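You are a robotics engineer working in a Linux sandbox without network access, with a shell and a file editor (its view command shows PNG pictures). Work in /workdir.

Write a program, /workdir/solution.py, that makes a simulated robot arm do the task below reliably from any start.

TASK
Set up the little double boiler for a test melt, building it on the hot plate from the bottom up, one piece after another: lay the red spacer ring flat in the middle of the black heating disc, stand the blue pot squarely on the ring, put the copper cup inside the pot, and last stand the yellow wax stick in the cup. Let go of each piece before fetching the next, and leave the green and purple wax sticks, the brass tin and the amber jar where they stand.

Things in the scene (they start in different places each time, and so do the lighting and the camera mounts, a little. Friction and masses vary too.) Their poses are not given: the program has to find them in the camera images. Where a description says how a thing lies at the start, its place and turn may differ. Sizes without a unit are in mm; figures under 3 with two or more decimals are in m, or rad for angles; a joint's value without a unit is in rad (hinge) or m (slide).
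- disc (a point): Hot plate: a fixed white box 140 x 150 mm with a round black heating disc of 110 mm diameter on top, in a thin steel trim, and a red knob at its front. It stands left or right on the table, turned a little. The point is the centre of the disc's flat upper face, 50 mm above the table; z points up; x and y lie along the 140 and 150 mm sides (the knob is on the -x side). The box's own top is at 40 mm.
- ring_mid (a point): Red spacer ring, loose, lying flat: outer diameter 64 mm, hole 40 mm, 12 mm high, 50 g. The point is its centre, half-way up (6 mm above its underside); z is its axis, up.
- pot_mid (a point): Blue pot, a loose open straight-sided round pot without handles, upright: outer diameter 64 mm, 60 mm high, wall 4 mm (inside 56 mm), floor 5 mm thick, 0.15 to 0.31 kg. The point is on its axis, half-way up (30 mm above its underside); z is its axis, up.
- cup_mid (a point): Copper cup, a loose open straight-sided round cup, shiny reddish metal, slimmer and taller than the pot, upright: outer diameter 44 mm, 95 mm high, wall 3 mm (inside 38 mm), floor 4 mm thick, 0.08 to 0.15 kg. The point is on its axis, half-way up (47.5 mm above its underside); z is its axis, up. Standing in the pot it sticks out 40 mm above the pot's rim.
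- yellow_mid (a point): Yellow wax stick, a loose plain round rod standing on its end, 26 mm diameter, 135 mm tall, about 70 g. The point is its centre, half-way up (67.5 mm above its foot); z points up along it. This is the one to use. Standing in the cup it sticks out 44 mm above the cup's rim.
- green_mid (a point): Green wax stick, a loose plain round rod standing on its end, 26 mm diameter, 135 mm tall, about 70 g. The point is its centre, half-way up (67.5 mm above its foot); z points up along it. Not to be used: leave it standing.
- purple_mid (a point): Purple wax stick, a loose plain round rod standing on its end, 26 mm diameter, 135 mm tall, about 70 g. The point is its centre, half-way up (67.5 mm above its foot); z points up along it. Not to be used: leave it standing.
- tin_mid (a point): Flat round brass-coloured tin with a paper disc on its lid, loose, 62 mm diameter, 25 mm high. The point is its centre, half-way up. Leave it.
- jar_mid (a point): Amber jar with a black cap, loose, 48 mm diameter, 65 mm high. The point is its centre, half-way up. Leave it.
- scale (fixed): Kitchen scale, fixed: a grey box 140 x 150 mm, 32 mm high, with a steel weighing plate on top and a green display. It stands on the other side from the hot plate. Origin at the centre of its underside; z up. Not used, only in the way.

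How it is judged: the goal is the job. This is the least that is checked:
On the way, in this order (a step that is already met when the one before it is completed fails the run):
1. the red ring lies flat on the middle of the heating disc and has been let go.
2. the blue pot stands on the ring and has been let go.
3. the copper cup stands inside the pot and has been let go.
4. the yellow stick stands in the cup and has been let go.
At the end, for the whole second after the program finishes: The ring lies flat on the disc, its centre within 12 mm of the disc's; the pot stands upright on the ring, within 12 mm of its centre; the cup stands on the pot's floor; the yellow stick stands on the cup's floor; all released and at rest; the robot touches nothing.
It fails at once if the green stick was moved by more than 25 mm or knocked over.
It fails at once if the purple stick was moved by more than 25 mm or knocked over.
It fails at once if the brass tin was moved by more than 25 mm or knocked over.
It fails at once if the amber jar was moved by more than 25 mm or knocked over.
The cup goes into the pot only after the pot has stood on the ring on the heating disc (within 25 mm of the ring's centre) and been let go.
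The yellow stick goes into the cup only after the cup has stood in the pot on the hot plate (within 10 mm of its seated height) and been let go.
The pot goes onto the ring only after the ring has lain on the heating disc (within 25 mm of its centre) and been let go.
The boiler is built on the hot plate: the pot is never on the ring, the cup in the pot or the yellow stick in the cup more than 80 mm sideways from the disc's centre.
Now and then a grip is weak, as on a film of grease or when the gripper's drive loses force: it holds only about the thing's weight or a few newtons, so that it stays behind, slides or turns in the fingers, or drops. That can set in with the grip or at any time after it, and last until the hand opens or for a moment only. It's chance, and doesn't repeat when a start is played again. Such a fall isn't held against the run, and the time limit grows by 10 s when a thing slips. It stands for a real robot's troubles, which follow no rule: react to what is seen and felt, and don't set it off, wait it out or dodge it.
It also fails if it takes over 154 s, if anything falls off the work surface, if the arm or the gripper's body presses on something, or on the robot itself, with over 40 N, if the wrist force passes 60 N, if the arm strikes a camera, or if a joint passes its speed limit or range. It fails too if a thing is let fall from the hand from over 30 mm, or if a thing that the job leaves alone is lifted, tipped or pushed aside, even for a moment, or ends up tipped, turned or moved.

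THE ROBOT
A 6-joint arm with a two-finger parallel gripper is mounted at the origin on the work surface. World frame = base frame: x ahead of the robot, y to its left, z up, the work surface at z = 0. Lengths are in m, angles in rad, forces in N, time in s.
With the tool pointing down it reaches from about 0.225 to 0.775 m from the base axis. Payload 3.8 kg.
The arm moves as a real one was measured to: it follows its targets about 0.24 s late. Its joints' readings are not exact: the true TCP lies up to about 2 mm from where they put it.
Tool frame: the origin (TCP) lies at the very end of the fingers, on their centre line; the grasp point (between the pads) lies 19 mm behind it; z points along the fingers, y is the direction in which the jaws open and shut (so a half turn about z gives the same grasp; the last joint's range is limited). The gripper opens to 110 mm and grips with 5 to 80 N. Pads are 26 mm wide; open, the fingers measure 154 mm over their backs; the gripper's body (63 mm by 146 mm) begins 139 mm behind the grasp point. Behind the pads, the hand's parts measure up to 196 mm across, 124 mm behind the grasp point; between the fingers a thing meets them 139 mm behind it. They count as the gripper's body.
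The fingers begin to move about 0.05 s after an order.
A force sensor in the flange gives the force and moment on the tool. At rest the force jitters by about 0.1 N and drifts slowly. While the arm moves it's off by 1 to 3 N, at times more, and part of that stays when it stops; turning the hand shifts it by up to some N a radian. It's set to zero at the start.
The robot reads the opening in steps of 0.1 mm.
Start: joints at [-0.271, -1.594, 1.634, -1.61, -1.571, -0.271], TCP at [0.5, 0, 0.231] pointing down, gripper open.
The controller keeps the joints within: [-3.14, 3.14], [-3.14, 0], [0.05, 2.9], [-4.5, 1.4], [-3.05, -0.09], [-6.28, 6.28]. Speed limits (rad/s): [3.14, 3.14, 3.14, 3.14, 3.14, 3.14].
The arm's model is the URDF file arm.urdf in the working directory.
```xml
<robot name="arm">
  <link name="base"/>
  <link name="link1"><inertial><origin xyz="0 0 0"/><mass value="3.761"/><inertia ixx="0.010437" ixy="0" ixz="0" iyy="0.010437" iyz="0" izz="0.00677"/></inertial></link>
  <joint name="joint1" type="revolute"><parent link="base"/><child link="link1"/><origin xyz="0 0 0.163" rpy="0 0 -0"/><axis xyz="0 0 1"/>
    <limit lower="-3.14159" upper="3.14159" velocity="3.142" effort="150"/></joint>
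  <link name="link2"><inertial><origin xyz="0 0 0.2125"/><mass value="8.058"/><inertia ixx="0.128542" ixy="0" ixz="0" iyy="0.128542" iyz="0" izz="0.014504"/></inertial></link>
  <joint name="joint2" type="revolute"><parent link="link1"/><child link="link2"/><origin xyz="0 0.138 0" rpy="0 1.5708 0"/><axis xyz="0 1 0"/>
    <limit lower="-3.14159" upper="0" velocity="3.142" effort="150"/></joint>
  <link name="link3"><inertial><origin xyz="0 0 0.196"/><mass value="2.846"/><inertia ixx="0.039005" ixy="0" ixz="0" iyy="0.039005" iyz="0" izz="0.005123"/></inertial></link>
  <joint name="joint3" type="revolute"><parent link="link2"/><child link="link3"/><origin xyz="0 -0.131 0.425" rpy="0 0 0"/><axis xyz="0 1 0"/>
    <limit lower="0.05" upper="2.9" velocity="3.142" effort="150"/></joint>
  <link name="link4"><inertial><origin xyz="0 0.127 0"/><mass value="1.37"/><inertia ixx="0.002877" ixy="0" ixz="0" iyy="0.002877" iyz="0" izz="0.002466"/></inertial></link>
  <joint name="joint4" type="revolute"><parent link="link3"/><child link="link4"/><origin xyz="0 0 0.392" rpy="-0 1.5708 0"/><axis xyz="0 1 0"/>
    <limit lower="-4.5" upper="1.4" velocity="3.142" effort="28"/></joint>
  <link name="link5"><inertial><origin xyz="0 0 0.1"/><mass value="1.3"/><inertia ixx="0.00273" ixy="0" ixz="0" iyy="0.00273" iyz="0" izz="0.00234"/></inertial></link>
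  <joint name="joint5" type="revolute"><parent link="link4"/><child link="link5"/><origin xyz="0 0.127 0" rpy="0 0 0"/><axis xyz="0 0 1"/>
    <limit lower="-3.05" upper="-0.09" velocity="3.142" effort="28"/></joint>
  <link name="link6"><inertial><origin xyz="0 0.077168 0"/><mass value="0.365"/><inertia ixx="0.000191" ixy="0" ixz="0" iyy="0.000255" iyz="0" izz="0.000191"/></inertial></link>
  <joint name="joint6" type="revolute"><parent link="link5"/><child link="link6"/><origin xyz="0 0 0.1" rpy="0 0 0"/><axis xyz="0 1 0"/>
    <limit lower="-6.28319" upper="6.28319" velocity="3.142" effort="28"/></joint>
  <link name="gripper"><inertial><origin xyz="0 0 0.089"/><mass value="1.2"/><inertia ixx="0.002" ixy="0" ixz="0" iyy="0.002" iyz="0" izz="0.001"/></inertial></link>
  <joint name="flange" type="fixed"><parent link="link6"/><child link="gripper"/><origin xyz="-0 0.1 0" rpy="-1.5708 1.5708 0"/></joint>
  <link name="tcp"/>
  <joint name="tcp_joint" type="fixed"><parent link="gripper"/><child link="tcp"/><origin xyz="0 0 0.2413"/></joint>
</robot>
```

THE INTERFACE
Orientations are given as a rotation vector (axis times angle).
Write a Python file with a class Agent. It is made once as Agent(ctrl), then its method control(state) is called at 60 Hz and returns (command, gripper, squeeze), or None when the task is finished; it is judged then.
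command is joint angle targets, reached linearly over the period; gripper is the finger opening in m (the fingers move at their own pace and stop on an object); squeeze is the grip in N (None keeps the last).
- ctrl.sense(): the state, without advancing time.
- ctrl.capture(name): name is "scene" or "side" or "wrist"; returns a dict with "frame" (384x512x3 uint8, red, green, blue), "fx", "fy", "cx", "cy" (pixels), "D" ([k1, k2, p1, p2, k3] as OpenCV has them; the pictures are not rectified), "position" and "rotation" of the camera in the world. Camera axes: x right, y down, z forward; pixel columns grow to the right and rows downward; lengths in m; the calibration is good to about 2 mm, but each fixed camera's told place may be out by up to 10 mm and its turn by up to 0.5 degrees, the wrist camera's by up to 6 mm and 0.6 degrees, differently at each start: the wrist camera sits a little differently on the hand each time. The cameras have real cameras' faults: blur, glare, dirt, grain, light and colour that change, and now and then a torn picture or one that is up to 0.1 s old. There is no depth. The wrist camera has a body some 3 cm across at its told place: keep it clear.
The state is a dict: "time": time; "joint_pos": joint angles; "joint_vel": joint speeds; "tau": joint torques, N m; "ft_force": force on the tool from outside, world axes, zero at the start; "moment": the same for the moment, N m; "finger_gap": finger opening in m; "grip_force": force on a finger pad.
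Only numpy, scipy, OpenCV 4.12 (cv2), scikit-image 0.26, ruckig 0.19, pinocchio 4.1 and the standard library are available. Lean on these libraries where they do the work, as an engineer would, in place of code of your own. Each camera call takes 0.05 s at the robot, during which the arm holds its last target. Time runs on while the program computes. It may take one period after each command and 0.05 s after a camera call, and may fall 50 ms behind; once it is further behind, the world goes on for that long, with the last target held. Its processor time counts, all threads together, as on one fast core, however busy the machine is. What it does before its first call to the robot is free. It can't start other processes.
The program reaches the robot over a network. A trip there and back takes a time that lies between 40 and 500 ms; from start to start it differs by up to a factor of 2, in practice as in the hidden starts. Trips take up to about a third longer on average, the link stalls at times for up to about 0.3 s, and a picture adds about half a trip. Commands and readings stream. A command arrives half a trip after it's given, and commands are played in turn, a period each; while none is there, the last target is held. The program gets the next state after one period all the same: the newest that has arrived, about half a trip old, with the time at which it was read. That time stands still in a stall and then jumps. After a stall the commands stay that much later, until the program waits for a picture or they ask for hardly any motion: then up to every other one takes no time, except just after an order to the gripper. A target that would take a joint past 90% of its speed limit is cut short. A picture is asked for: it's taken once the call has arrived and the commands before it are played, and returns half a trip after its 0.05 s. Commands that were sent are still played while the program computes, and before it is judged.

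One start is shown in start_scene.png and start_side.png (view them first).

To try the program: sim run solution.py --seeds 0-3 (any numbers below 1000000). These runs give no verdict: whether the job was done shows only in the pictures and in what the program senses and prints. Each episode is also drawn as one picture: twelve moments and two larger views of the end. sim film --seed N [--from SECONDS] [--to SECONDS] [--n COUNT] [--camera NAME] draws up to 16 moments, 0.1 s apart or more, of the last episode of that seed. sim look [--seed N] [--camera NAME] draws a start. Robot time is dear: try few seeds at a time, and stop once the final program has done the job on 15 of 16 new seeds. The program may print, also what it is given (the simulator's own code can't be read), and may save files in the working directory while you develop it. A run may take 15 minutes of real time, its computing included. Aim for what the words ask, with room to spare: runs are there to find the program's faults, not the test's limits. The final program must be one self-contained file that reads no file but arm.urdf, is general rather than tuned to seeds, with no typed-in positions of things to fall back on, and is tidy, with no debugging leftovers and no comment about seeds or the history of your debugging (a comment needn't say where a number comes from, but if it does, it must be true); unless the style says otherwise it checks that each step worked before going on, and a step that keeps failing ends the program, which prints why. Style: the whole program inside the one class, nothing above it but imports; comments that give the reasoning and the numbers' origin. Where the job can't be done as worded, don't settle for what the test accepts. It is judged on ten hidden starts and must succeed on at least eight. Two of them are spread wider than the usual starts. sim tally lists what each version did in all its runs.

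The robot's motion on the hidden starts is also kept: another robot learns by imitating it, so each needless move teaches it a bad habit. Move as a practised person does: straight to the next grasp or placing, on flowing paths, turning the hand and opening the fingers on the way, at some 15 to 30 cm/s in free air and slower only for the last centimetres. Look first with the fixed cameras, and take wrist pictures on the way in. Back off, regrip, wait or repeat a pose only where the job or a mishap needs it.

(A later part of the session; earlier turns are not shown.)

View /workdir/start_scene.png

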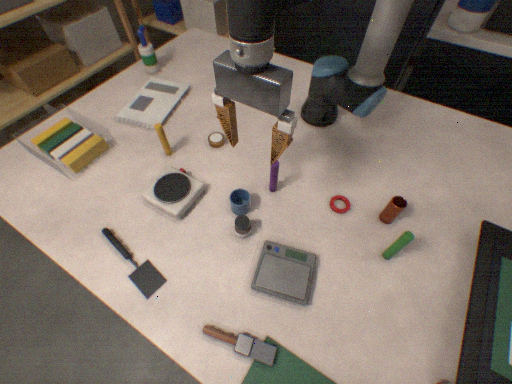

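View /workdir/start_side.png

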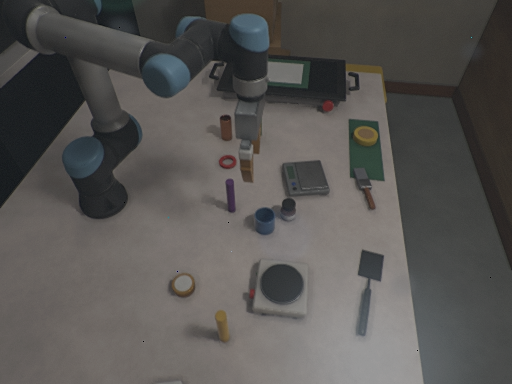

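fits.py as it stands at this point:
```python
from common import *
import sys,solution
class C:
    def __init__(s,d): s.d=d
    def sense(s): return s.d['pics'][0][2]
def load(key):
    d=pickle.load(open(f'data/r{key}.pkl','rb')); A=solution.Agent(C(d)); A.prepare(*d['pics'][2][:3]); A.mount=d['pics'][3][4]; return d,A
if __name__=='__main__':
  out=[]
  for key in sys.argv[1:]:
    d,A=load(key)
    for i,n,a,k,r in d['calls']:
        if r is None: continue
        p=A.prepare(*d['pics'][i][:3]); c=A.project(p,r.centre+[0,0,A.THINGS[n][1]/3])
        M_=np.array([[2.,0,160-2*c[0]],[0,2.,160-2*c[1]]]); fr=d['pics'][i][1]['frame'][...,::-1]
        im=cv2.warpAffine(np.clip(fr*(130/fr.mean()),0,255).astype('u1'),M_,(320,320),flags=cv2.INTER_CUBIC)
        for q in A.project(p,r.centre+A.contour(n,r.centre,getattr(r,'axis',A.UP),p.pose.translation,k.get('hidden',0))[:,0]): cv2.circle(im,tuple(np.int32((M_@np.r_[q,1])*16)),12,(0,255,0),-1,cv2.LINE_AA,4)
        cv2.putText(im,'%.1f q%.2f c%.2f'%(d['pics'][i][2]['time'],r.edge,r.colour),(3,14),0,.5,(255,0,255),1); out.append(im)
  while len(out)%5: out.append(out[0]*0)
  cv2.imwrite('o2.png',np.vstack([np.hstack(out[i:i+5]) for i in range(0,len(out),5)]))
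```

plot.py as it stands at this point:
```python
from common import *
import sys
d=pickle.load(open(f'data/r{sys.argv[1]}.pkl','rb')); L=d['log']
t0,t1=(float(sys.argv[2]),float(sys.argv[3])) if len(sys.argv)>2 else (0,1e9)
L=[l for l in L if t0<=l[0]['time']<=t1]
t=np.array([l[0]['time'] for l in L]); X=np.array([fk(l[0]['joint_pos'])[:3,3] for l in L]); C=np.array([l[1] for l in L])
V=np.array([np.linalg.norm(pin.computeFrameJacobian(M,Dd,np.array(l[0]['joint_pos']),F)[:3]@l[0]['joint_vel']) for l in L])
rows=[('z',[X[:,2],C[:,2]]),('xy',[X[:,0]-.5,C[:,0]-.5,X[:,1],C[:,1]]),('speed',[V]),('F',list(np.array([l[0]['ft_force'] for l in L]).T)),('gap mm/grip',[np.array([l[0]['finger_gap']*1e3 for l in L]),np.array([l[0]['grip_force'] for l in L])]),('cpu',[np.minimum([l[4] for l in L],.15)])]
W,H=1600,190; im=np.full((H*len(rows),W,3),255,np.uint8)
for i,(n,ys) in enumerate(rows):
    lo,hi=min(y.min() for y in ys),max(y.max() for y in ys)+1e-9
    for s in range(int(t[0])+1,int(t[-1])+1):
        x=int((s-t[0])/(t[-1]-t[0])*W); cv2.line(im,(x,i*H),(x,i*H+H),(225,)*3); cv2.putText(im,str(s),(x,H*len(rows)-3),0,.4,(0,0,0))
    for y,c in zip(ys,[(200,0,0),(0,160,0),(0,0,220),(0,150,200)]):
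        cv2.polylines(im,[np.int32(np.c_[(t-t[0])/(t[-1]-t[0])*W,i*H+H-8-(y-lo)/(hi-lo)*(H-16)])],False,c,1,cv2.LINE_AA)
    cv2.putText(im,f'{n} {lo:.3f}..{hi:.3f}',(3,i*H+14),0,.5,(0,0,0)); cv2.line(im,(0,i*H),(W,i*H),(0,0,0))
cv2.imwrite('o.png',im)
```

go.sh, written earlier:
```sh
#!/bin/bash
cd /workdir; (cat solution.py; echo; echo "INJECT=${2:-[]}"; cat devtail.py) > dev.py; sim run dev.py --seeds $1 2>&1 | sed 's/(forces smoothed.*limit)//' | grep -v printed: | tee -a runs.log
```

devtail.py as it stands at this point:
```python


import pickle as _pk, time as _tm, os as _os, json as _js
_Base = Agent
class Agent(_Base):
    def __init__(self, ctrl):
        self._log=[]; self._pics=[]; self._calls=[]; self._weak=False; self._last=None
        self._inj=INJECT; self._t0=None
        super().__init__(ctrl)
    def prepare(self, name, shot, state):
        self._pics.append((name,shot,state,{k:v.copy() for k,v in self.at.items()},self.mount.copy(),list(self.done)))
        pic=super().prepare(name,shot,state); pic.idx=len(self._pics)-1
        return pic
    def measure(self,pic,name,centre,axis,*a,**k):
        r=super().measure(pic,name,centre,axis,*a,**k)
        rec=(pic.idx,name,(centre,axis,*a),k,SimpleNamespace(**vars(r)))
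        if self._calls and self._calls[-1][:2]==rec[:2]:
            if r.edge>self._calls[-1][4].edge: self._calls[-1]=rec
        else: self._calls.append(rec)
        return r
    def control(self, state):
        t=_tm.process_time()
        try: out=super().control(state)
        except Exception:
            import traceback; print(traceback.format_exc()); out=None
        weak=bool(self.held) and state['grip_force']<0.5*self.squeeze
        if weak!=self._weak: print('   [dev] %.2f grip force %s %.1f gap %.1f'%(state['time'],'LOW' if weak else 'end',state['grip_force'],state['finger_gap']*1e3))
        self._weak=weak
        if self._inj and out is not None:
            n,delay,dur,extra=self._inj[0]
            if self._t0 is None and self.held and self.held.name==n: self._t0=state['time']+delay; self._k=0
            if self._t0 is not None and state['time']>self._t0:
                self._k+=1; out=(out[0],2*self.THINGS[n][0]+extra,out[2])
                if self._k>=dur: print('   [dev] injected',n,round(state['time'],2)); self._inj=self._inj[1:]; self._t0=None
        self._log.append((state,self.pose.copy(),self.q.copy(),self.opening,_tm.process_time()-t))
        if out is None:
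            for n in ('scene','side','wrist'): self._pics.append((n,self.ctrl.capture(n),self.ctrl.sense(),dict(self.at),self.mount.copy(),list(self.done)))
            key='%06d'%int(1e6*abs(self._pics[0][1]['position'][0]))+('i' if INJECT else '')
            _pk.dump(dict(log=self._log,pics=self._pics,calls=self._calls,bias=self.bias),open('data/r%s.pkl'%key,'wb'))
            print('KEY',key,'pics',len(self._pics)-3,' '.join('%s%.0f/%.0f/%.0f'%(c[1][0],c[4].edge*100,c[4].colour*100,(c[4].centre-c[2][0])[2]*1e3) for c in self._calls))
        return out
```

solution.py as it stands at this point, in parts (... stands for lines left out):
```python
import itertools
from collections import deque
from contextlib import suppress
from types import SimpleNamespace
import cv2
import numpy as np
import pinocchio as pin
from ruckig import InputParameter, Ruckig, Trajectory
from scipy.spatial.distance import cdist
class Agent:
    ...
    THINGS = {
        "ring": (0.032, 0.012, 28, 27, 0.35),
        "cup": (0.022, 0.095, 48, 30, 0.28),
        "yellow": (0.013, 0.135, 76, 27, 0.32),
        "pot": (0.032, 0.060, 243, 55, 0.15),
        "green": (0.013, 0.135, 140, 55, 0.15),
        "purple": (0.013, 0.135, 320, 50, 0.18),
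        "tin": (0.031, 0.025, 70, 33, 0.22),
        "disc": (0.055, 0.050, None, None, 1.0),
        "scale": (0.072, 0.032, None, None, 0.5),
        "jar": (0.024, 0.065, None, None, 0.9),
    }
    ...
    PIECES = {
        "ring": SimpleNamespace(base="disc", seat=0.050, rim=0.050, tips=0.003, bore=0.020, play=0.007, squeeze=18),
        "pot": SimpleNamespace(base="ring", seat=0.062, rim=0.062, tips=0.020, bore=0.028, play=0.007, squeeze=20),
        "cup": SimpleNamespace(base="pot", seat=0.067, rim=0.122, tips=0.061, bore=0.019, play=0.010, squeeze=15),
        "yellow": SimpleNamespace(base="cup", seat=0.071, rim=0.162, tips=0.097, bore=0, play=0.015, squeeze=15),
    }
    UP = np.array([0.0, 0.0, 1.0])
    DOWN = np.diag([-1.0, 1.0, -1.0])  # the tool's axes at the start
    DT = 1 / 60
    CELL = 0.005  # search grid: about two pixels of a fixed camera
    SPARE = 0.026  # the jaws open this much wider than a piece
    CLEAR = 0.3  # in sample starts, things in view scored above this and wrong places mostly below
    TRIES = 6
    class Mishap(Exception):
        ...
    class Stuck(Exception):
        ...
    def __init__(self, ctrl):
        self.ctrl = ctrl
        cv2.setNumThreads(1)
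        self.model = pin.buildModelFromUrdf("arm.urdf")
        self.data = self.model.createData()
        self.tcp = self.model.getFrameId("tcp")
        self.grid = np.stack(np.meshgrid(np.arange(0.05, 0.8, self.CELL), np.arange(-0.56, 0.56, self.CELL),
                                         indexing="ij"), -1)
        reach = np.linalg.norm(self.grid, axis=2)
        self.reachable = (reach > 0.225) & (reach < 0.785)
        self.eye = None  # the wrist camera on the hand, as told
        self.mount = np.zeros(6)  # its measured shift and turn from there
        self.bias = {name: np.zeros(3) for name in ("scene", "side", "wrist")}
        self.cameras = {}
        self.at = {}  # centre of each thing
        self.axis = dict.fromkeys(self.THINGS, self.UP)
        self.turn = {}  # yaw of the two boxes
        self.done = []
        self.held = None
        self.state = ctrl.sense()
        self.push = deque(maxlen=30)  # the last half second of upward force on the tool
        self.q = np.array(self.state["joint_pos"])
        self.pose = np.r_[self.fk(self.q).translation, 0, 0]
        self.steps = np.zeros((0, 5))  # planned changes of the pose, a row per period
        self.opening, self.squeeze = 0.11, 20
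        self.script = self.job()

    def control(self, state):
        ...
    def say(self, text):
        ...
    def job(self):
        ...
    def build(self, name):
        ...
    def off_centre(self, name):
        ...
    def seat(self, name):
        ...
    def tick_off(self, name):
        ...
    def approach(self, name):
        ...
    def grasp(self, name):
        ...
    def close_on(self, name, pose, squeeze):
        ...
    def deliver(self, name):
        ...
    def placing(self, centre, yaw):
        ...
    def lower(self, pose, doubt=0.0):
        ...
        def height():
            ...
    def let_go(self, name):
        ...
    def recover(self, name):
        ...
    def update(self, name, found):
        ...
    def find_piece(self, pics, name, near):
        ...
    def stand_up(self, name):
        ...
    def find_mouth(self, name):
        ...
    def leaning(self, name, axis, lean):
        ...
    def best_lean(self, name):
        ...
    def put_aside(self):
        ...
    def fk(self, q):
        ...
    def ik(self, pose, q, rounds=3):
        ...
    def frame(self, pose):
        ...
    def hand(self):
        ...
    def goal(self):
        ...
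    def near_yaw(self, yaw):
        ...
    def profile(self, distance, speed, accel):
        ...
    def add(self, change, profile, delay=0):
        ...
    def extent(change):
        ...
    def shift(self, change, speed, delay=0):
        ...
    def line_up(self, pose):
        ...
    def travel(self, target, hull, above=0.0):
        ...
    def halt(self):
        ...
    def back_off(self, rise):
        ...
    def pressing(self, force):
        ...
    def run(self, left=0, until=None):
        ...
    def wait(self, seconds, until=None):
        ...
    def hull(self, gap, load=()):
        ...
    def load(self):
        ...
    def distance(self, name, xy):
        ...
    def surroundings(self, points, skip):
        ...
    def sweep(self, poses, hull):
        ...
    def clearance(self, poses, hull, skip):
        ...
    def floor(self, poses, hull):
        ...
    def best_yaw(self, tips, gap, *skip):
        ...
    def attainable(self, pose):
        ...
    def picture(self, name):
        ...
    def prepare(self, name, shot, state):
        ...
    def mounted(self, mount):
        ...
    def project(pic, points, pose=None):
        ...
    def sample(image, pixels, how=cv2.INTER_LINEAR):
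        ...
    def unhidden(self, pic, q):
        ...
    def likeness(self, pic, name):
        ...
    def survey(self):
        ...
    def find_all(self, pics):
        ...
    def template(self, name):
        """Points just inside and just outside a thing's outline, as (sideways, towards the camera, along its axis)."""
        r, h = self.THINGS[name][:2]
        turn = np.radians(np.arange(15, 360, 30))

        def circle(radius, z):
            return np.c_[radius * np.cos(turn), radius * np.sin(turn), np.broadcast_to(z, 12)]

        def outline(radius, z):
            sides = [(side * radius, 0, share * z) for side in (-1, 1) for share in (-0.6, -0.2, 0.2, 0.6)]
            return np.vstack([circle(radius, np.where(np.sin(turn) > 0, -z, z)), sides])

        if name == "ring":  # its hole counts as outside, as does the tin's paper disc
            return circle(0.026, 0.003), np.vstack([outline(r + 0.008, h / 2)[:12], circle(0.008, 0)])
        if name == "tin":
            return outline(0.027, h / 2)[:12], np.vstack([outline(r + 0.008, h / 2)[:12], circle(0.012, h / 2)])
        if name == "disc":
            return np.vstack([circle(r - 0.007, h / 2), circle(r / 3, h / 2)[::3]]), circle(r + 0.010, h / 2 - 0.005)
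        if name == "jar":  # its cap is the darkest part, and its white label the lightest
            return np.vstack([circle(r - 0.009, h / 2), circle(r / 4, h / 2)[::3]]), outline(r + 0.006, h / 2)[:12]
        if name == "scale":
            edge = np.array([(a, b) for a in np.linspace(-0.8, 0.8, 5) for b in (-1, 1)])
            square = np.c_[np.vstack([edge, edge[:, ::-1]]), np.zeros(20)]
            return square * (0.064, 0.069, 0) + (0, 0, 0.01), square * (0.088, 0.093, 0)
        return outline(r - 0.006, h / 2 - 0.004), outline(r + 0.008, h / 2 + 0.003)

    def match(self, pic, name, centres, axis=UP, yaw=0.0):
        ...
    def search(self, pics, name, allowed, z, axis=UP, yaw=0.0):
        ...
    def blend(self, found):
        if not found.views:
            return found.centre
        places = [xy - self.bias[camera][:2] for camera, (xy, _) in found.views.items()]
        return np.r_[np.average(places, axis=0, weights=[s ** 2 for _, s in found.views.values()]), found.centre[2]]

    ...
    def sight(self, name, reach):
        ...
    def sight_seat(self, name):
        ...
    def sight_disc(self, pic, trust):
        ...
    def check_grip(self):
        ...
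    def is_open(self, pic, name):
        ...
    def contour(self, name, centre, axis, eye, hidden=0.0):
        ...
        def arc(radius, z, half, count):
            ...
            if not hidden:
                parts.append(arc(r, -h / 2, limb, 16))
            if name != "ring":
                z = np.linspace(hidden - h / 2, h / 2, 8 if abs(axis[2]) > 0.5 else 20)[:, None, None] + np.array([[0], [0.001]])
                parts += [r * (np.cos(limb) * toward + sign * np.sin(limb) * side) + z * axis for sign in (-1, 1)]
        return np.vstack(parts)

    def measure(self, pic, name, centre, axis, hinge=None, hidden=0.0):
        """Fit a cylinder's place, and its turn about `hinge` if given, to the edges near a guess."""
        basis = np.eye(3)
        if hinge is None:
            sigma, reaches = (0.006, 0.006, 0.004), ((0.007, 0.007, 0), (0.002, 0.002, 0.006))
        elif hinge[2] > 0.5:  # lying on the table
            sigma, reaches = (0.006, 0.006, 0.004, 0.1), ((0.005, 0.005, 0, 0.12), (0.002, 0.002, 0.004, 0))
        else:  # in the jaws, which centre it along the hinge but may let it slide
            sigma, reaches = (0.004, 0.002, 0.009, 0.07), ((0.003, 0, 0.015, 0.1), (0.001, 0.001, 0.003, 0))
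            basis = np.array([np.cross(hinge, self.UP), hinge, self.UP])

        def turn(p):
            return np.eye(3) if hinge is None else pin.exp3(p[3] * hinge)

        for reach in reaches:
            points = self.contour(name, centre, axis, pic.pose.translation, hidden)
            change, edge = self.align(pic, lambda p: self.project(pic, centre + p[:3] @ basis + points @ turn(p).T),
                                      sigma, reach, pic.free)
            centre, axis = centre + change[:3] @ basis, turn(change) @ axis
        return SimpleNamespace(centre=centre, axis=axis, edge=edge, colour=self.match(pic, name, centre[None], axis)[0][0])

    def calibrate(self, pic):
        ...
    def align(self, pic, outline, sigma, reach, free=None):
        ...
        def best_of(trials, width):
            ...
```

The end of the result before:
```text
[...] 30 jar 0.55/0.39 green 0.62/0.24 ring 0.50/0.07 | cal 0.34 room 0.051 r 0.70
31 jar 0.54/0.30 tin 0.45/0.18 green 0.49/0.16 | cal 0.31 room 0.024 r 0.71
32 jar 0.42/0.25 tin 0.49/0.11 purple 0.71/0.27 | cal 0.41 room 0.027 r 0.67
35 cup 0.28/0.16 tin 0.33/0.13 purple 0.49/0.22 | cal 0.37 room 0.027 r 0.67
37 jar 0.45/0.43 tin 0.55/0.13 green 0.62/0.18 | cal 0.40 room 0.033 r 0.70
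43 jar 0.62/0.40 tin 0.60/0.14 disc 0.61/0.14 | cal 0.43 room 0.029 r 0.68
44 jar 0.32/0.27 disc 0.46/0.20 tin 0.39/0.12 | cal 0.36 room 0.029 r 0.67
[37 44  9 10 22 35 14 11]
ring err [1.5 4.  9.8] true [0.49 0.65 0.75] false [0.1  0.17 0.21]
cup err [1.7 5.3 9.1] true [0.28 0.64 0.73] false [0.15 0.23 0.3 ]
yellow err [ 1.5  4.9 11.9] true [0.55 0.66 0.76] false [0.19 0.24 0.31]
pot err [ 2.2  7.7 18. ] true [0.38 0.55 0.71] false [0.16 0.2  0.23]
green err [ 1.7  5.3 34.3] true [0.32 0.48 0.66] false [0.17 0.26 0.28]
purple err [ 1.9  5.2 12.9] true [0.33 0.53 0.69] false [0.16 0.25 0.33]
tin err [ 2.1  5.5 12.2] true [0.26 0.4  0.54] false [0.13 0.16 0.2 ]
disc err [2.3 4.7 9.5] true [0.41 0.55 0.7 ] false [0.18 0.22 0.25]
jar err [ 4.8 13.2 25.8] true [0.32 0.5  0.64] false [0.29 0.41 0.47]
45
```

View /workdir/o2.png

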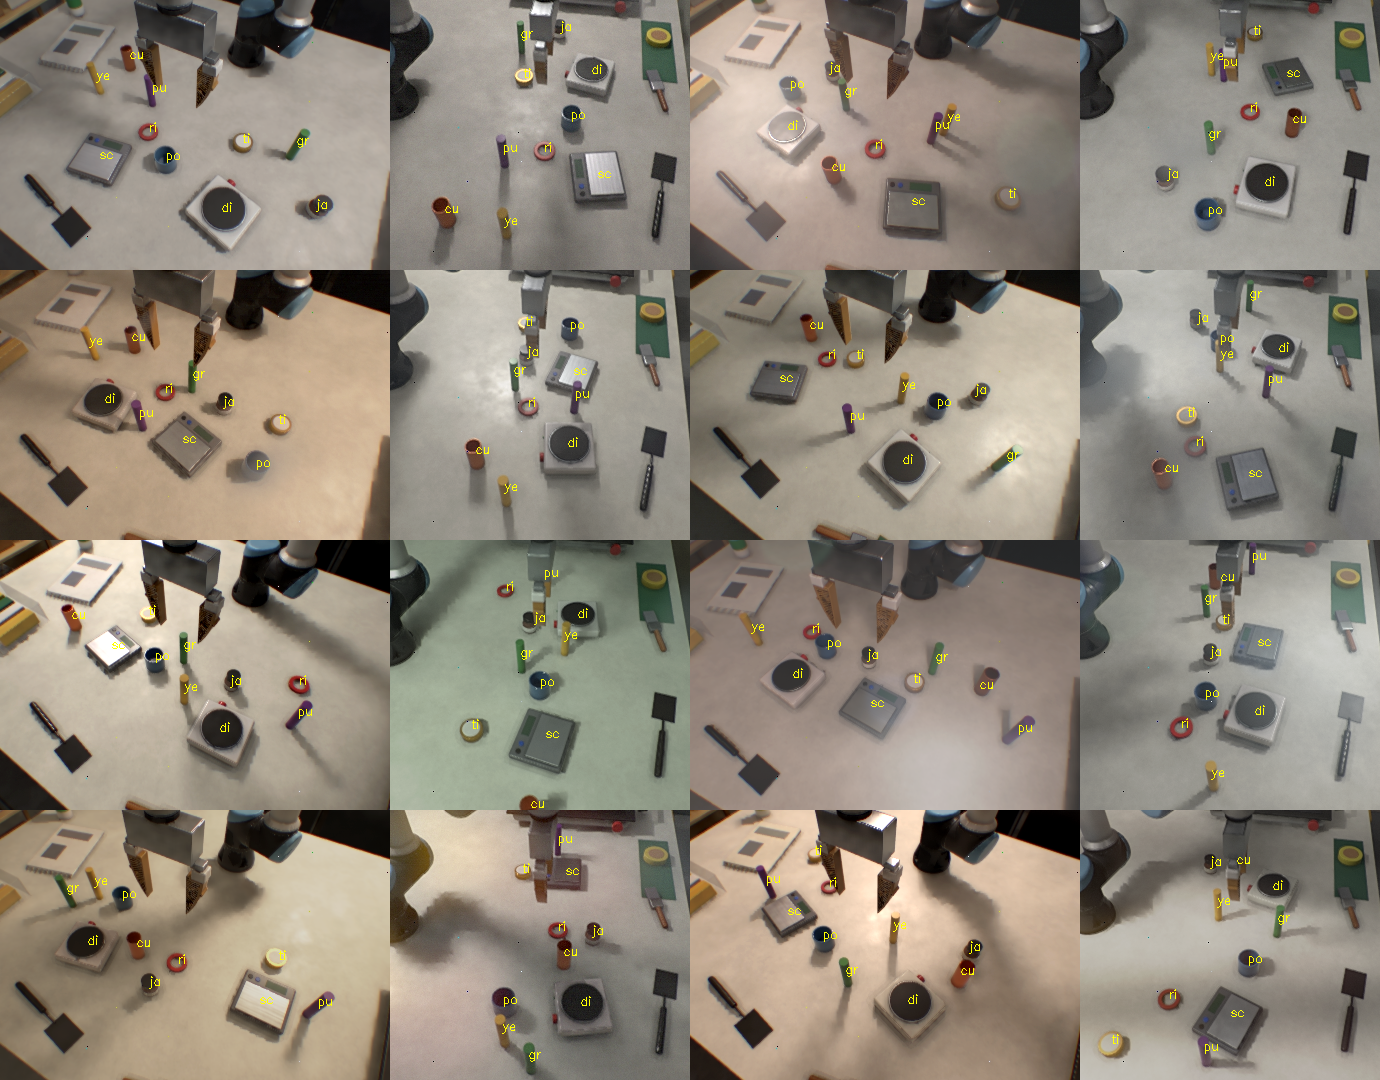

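```bash
cd /workdir; cat > t9.py <<'E'
exec(open('t3.py').read().split('class B')[0])
turn=np.radians(np.arange(15,360,30))
def circle(r,z): return np.c_[r*np.cos(turn),r*np.sin(turn),np.broadcast_to(z,12)]
far=np.sin(turn)<0; H=.0325
T={'old':(np.vstack([circle(.017,H),circle(.008,H)[::3]]),circle(.034,H-.005)),
 'new':(np.vstack([circle(.015,H),circle(.006,H)[::3]]),circle(.030,np.where(far,H,-H))),
 'c':(np.vstack([circle(.016,H),circle(.006,H)[::3]]),np.vstack([circle(.029,H)[far],circle(.031,H-.015)[[0,5]],circle(.024,-.018)[1:5]])),
 'd':(np.vstack([circle(.016,H),circle(.006,H)[::3]]),np.vstack([circle(.028,H)[far],circle(.030,H-.008)[[0,5]],circle(.030,H-.02)[[0,5]],circle(.024,-.012)[[2,3]]])),
 'e':(circle(.016,H),np.vstack([circle(.028,H)[far],circle(.028,H-.012)[~far]])),
}
class B(solution.Agent):
    t=None
    def template(s,n): return T[s.t] if n=='jar' and s.t else super().template(n)
    def find_all(s,p): s.P=p; return super().find_all(p)
R={t:[] for t in T}
for k,d in enumerate(D):
    A=B(C(d)); A.CLEAR=.1; list(A.survey()); al=A.reachable.copy()
    for n in A.at:
        if n!='jar': al&=A.distance(n,A.grid)>.03
    near=np.linalg.norm(A.grid-A.at['jar'][:2],axis=2)<.06
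    for t in T:
        A.t=t; f=A.search(A.P,'jar',al&near,H); g=A.search(A.P,'jar',al&~near,H); c=A.blend(f)
        R[t].append((f.score,g.score,f.score-g.score,max([np.linalg.norm(xy-A.bias[v][:2]-c[:2]) for v,(xy,_) in f.views.items()]+[0])*1e3,*g.centre[:2]))
for t,v in R.items():
    v=np.array(v); print(t,np.quantile(v[:,:4],[0,.1,.5,.9,1],axis=0).T.round(2).tolist()); print('   ',v[np.argsort(v[:,2])[:5]][:,[1,4,5]].round(2).tolist())
E
python t9.py
```

```text
old [[0.34, 0.45, 0.57, 0.67, 0.71], [0.11, 0.15, 0.2, 0.29, 0.36], [0.14, 0.18, 0.35, 0.48, 0.54], [0.0, 0.95, 8.69, 18.33, 26.99]]
    [[0.27, 0.59, 0.22], [0.18, 0.6, -0.13], [0.29, 0.46, -0.52], [0.21, 0.59, -0.08], [0.29, 0.39, 0.27]]
new [[0.44, 0.52, 0.66, 0.75, 0.84], [0.17, 0.21, 0.26, 0.41, 0.47], [0.02, 0.2, 0.36, 0.49, 0.61], [0.0, 2.54, 8.53, 18.63, 31.38]]
    [[0.42, 0.53, 0.56], [0.44, 0.53, 0.56], [0.4, 0.48, 0.16], [0.45, 0.55, 0.56], [0.39, 0.51, 0.56]]
c [[0.36, 0.45, 0.59, 0.68, 0.71], [0.15, 0.18, 0.23, 0.34, 0.39], [0.08, 0.17, 0.36, 0.45, 0.55], [0.0, 0.22, 6.62, 18.15, 24.43]]
    [[0.33, 0.53, 0.56], [0.34, 0.59, 0.22], [0.31, 0.48, 0.16], [0.32, 0.51, 0.56], [0.28, 0.45, -0.52]]
d [[0.38, 0.49, 0.63, 0.72, 0.75], [0.12, 0.16, 0.21, 0.28, 0.37], [0.18, 0.24, 0.39, 0.52, 0.61], [0.0, 0.94, 5.37, 18.82, 28.64]]
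    [[0.28, 0.59, 0.22], [0.29, 0.45, -0.52], [0.17, 0.6, -0.13], [0.25, 0.33, 0.56], [0.28, 0.39, 0.27]]
e [[0.3, 0.38, 0.5, 0.59, 0.63], [0.1, 0.15, 0.18, 0.25, 0.35], [0.13, 0.16, 0.3, 0.4, 0.48], [0.0, 0.0, 7.11, 17.61, 29.96]]
    [[0.2, 0.56, -0.19], [0.26, 0.39, 0.27], [0.14, 0.6, -0.13], [0.23, 0.45, -0.52], [0.22, 0.59, 0.22]]
```

```bash
cd /workdir; python - <<'E'
s=open('solution.py').read()
def rep(a,b):
    global s
    assert s.count(a)==1,(s.count(a),a)
    s=s.replace(a,b)
rep("""        if name == "jar":  # its cap is the darkest part, and its white label the lightest
            return np.vstack([circle(r - 0.009, h / 2), circle(r / 4, h / 2)[::3]]), outline(r + 0.006, h / 2)[:12]
""","""        if name == "jar":  # the dark cap, against the table behind and beside it and the white label in front
            beside = [(side * (r + 0.006), 0.008, h / 2 - down) for side in (-1, 1) for down in (0.008, 0.02)]
            return (np.vstack([circle(r - 0.008, h / 2), circle(r / 4, h / 2)[::3]]),
                    np.vstack([circle(r + 0.004, h / 2)[6:], beside, circle(r, -0.012)[2:4]]))
""")
rep("weights=[s ** 2 for","weights=[s ** 4 for")
rep("np.arange(-0.56, 0.56, self.CELL)","np.arange(-0.55, 0.55, self.CELL)")
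open('solution.py','w').write(s)
s=open('devtail.py').read()
s=s.replace("self.held.name==n: self._t0=state['time']+delay; self._k=0","""self.held.name==n:
                if delay>=0: self._t0=state['time']+delay; self._k=0
                elif self.hand().translation[2]<self.PIECES[n].seat+self.PIECES[n].tips-delay and np.linalg.norm(self.hand().translation[:2]-self.at['disc'][:2])<.02: self._t0=0; self._k=0""")
s=s.replace("    def measure(","""    def find_all(self,pics):
        f=super().find_all(pics)
        if INJECT and INJECT[0][0]=='look': self._inj=INJECT[1:]; f['cup'].score*=(len(pics)>3)
        return f
    def measure(""")
open('devtail.py','w').write(s)
E
./go.sh 17-18 "[('look',0,0,0),('ring',0.0,45,.004),('ring',-.04,15,.004),('pot',0.0,50,.004),('cup',0.0,50,.004),('cup',1.0,4,.001),('yellow',0.0,50,.004),('yellow',-.06,15,.004)]"; ./go.sh 19 "[('pot',-.04,15,.004),('cup',-.05,15,.004),('yellow',1.0,4,.001)]"
```

```text
seed 17: stopped at 17.37 s: the force at the wrist passed 60 N (17.37 s, 0.53 s of it while the program computed)
  peaks : {'wrist_N': 61.58, 'joint_speed': 0.17}
      0.4 s: no clear view of the cup; looking again
       [dev] 5.93 grip force LOW 0.7 gap 63.7
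       [dev] injected ring 6.53
      6.9 s: the ring slipped out of the fingers
       [dev] 6.87 grip force end 0.0 gap 6.7
      8.4 s: the ring is upright at [ 0.428 -0.264  0.006]
       [dev] 13.82 grip force LOW 0.0 gap 66.2
       [dev] injected ring 14.03
     14.4 s: the ring slipped out of the fingers
       [dev] 14.36 grip force end 0.0 gap 6.7
     15.1 s: the ring is in place, 3 mm off centre
seed 18: ran (66.53 s, 2.75 s of it while the program computed)
  peaks : {'wrist_N': 39.64, 'joint_speed': 0.21}
      0.3 s: no clear view of the cup; looking again
       [dev] 6.10 grip force LOW 0.8 gap 63.8
       [dev] injected ring 6.72
      7.0 s: the ring slipped out of the fingers
       [dev] 7.03 grip force end 0.0 gap 6.7
      8.4 s: the ring is upright at [ 0.534 -0.383  0.006]
       [dev] 12.49 grip force LOW 0.0 gap 67.3
       [dev] injected ring 12.64
     13.0 s: the ring slipped out of the fingers
       [dev] 12.96 grip force end 0.0 gap 6.7
     13.6 s: the ring is in place, 5 mm off centre
       [dev] 18.23 grip force LOW 8.0 gap 63.4
       [dev] injected pot 18.94
     19.3 s: the pot slipped out of the fingers
       [dev] 19.26 grip force end 0.0 gap 6.7
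     20.9 s: the pot is upright at [0.344 0.334 0.03 ]
     29.1 s: the pot is in place, 0 mm off centre
       [dev] 32.53 grip force LOW 6.1 gap 42.5
       [dev] injected cup 33.25
     33.5 s: the cup slipped out of the fingers
       [dev] 33.52 grip force end 0.0 gap 6.6
       [dev] injected cup 34.64
     35.1 s: the cup is upright at [ 0.412 -0.372  0.048]
     42.4 s: the cup is not where it should be
     47.2 s: the cup is upright at [ 0.628 -0.209  0.114]
     49.2 s: the cup is in place, 0 mm off centre
       [dev] 52.38 grip force LOW 6.9 gap 23.4
       [dev] injected yellow 53.09
     53.3 s: the yellow slipped out of the fingers
       [dev] 53.31 grip force end 0.0 gap 6.6
     55.0 s: the yellow is upright at [0.681 0.063 0.068]
       [dev] 60.93 grip force LOW 6.9 gap 23.4
       [dev] injected yellow 61.07
       [dev] 61.23 grip force end 15.1 gap 22.6
     61.2 s: the yellow touched too early; looking again
     62.0 s: the yellow has slid 11 mm and turned 1 degrees
     64.0 s: the yellow is in place, 4 mm off centre
     64.0 s: the boiler is built
    KEY 872908i pics 64 d19/25/1 r35/100/-2 r34/98/-1 d23/55/1 r26/78/-1 r29/48/-1 d32/53/1 p30/91/2 p30/91/2 p20/40/1 p13/52/1 p13/51/1 p13/53/-2 c30/70/1 c31/75/0 c17/20/11 c18/12/1 c19/14/0 c19/14/-2 c27/60/2 y29/67/-5 y27/68/-4 y29/33/-3 y19/25/-9 y25/32/2
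seed 17 drawn, picture: /workdir/pics/film_60_17.png
seed 18 drawn, picture: /workdir/pics/film_60_18.png
2 run
seed 19: ran (33.86 s, 0.28 s of it while the program computed)
  peaks : {'wrist_N': 28.62, 'joint_speed': 0.24}
      7.3 s: the ring is in place, 1 mm off centre
       [dev] 15.57 grip force LOW 7.9 gap 63.1
       [dev] injected pot 15.68
       [dev] 15.86 grip force end 22.9 gap 62.0
     16.3 s: the pot is in place, 3 mm off centre
       [dev] 22.81 grip force LOW 1.0 gap 44.0
       [dev] injected cup 22.89
       [dev] 23.07 grip force end 17.2 gap 41.5
     23.5 s: the cup is in place, 1 mm off centre
       [dev] injected yellow 27.79
       [dev] 27.89 grip force LOW 2.1 gap 24.3
       [dev] 27.98 grip force end 15.0 gap 22.1
     28.7 s: the yellow has slid 16 mm and turned 1 degrees
     31.2 s: the yellow is in place, 2 mm off centre
     31.2 s: the boiler is built
    KEY 888075i pics 15 d51/63/3 r37/100/-1 d25/50/0 r32/83/-1 r35/100/-1 d40/74/3 p29/96/1 p32/43/-0 p21/82/1 c33/91/1 c28/39/-1 c28/61/1 y35/85/-2 y34/53/-16 y28/65/-1
seed 19 drawn, picture: /workdir/pics/film_61_19.png
1 run
```

```bash
cd /workdir; sim film --seed 17 --from 15 --to 17.4 --n 12 --camera side;  sim film --seed 17 --from 15 --to 17.4 --n 12 --camera wrist; python fits.py 872908i; python plot.py 872908i 56 64
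```

View /workdir/pics/film_60_17.png

View /workdir/o2.png

```text
picture: /workdir/pics/part_1_17.png
picture: /workdir/pics/part_2_17.png
```

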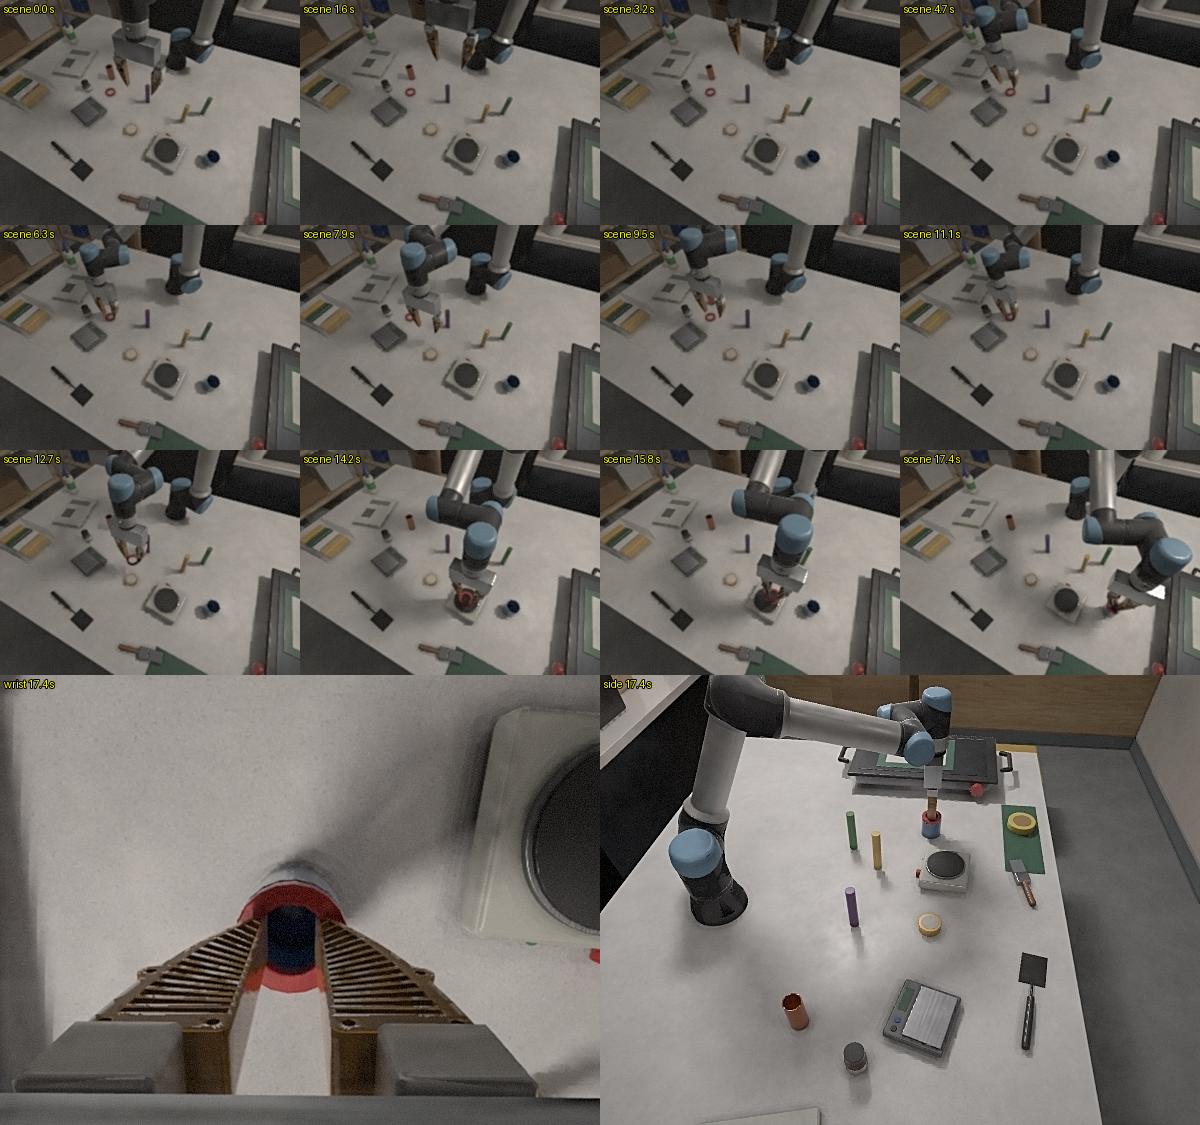

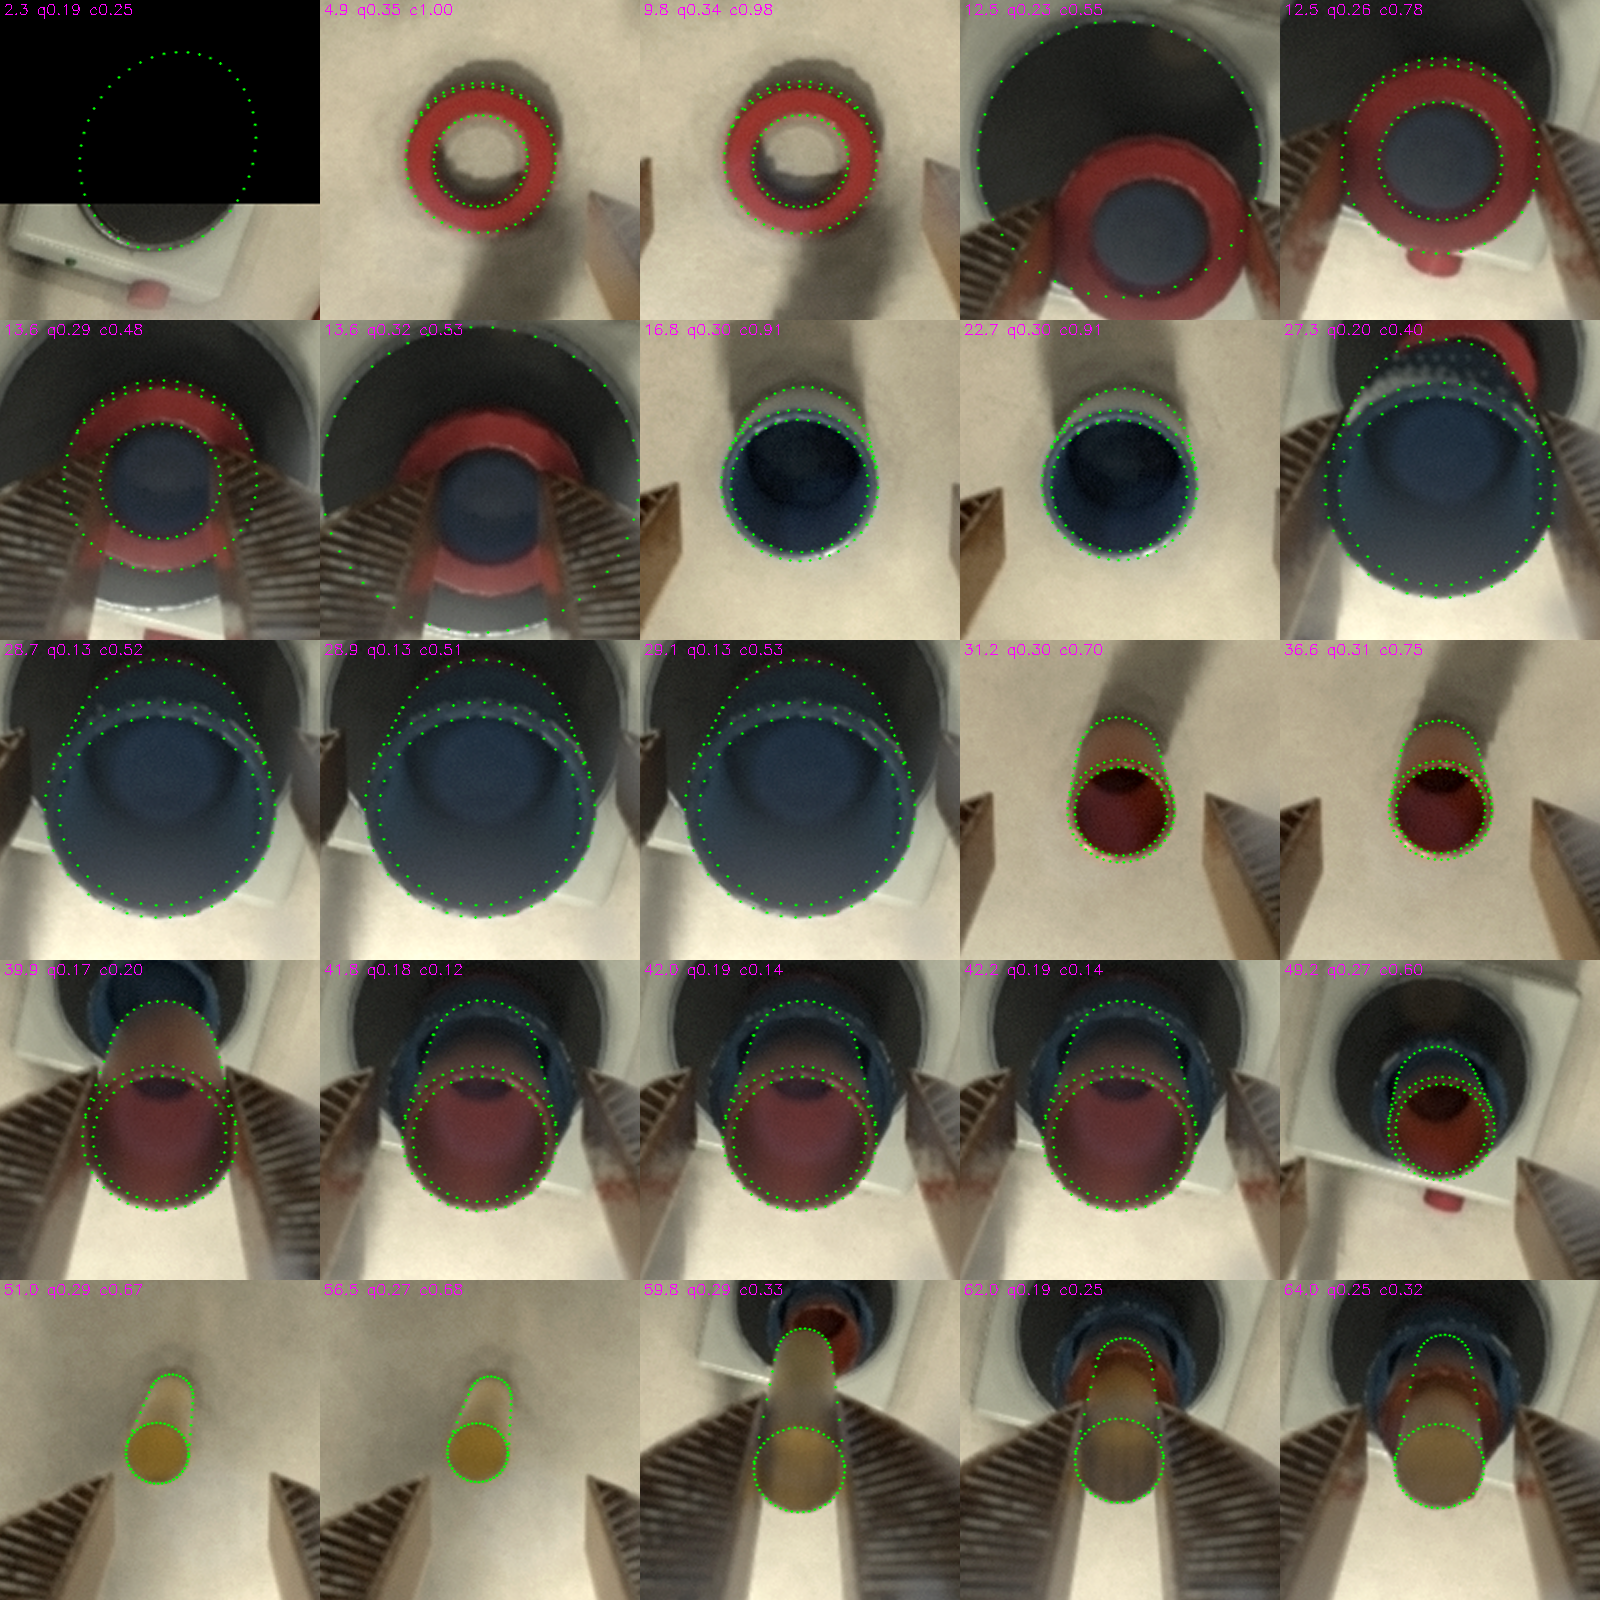

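```bash
cd /workdir; cat > t10.py <<'E'
from fits import *
import glob,collections
keys=[k for k in (f[6:-4] for f in glob.glob('data/r*.pkl')) if k not in('860155','864679')]
pos=collections.defaultdict(list);neg=collections.defaultdict(list); nxt={'ring':'pot','pot':'cup','cup':'yellow'}
for key in keys:
    d,A=load(key)
    for i,n,a,k,r in d['calls']:
        if n=='disc' or len(a)<4 or a[2] is not None: continue
        p=A.prepare(*d['pics'][i][:3]); pos[n].append((r.edge,A.match(p,n,r.centre[None])[0][0]))
        if n in nxt and r.centre[2]>A.PIECES[n].seat+A.THINGS[n][1]/2-.01:
            m=nxt[n]; P=A.PIECES[m]; e=np.r_[r.centre[:2],P.seat+A.THINGS[m][1]/2]; span=np.arange(-.012,.0121,.003)
            tr=e+np.stack(np.meshgrid(span,span,[0]),-1).reshape(-1,3); c=tr[A.match(p,m,tr)[0].argmax()]
            s=A.measure(p,m,c,A.UP,None,P.rim-P.seat); neg[m].append((s.edge,s.colour))
for n in pos:
    for nm,v in (('pos',pos[n]),('neg',neg[n])):
        if v: v=np.array(v); print(n,nm,len(v),'edge',np.quantile(v[:,0],[0,.5,1]).round(2),'col',np.quantile(v[:,1],[0,.5,1]).round(2),'mix',np.quantile(v@[1,.2],[0,.5,1]).round(2))
E
python t10.py
```

```text
ring pos 27 edge [0.29 0.38 0.47] col [0.48 1.   1.  ] mix [0.39 0.58 0.67]
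pot pos 29 edge [0.13 0.24 0.31] col [0.46 0.82 0.96] mix [0.23 0.4  0.49]
pot neg 13 edge [-0.05  0.07  0.14] col [-0.11  0.    0.1 ] mix [-0.04  0.07  0.12]
cup pos 32 edge [0.18 0.3  0.44] col [0.12 0.65 0.91] mix [0.21 0.46 0.56]
cup neg 15 edge [-0.1   0.04  0.21] col [-0.08 -0.01  0.  ] mix [-0.1   0.03  0.2 ]
yellow pos 27 edge [0.25 0.31 0.39] col [0.32 0.69 0.99] mix [0.32 0.46 0.53]
yellow neg 16 edge [-0.07  0.13  0.21] col [-0.    0.08  0.44] mix [-0.07  0.16  0.29]
```

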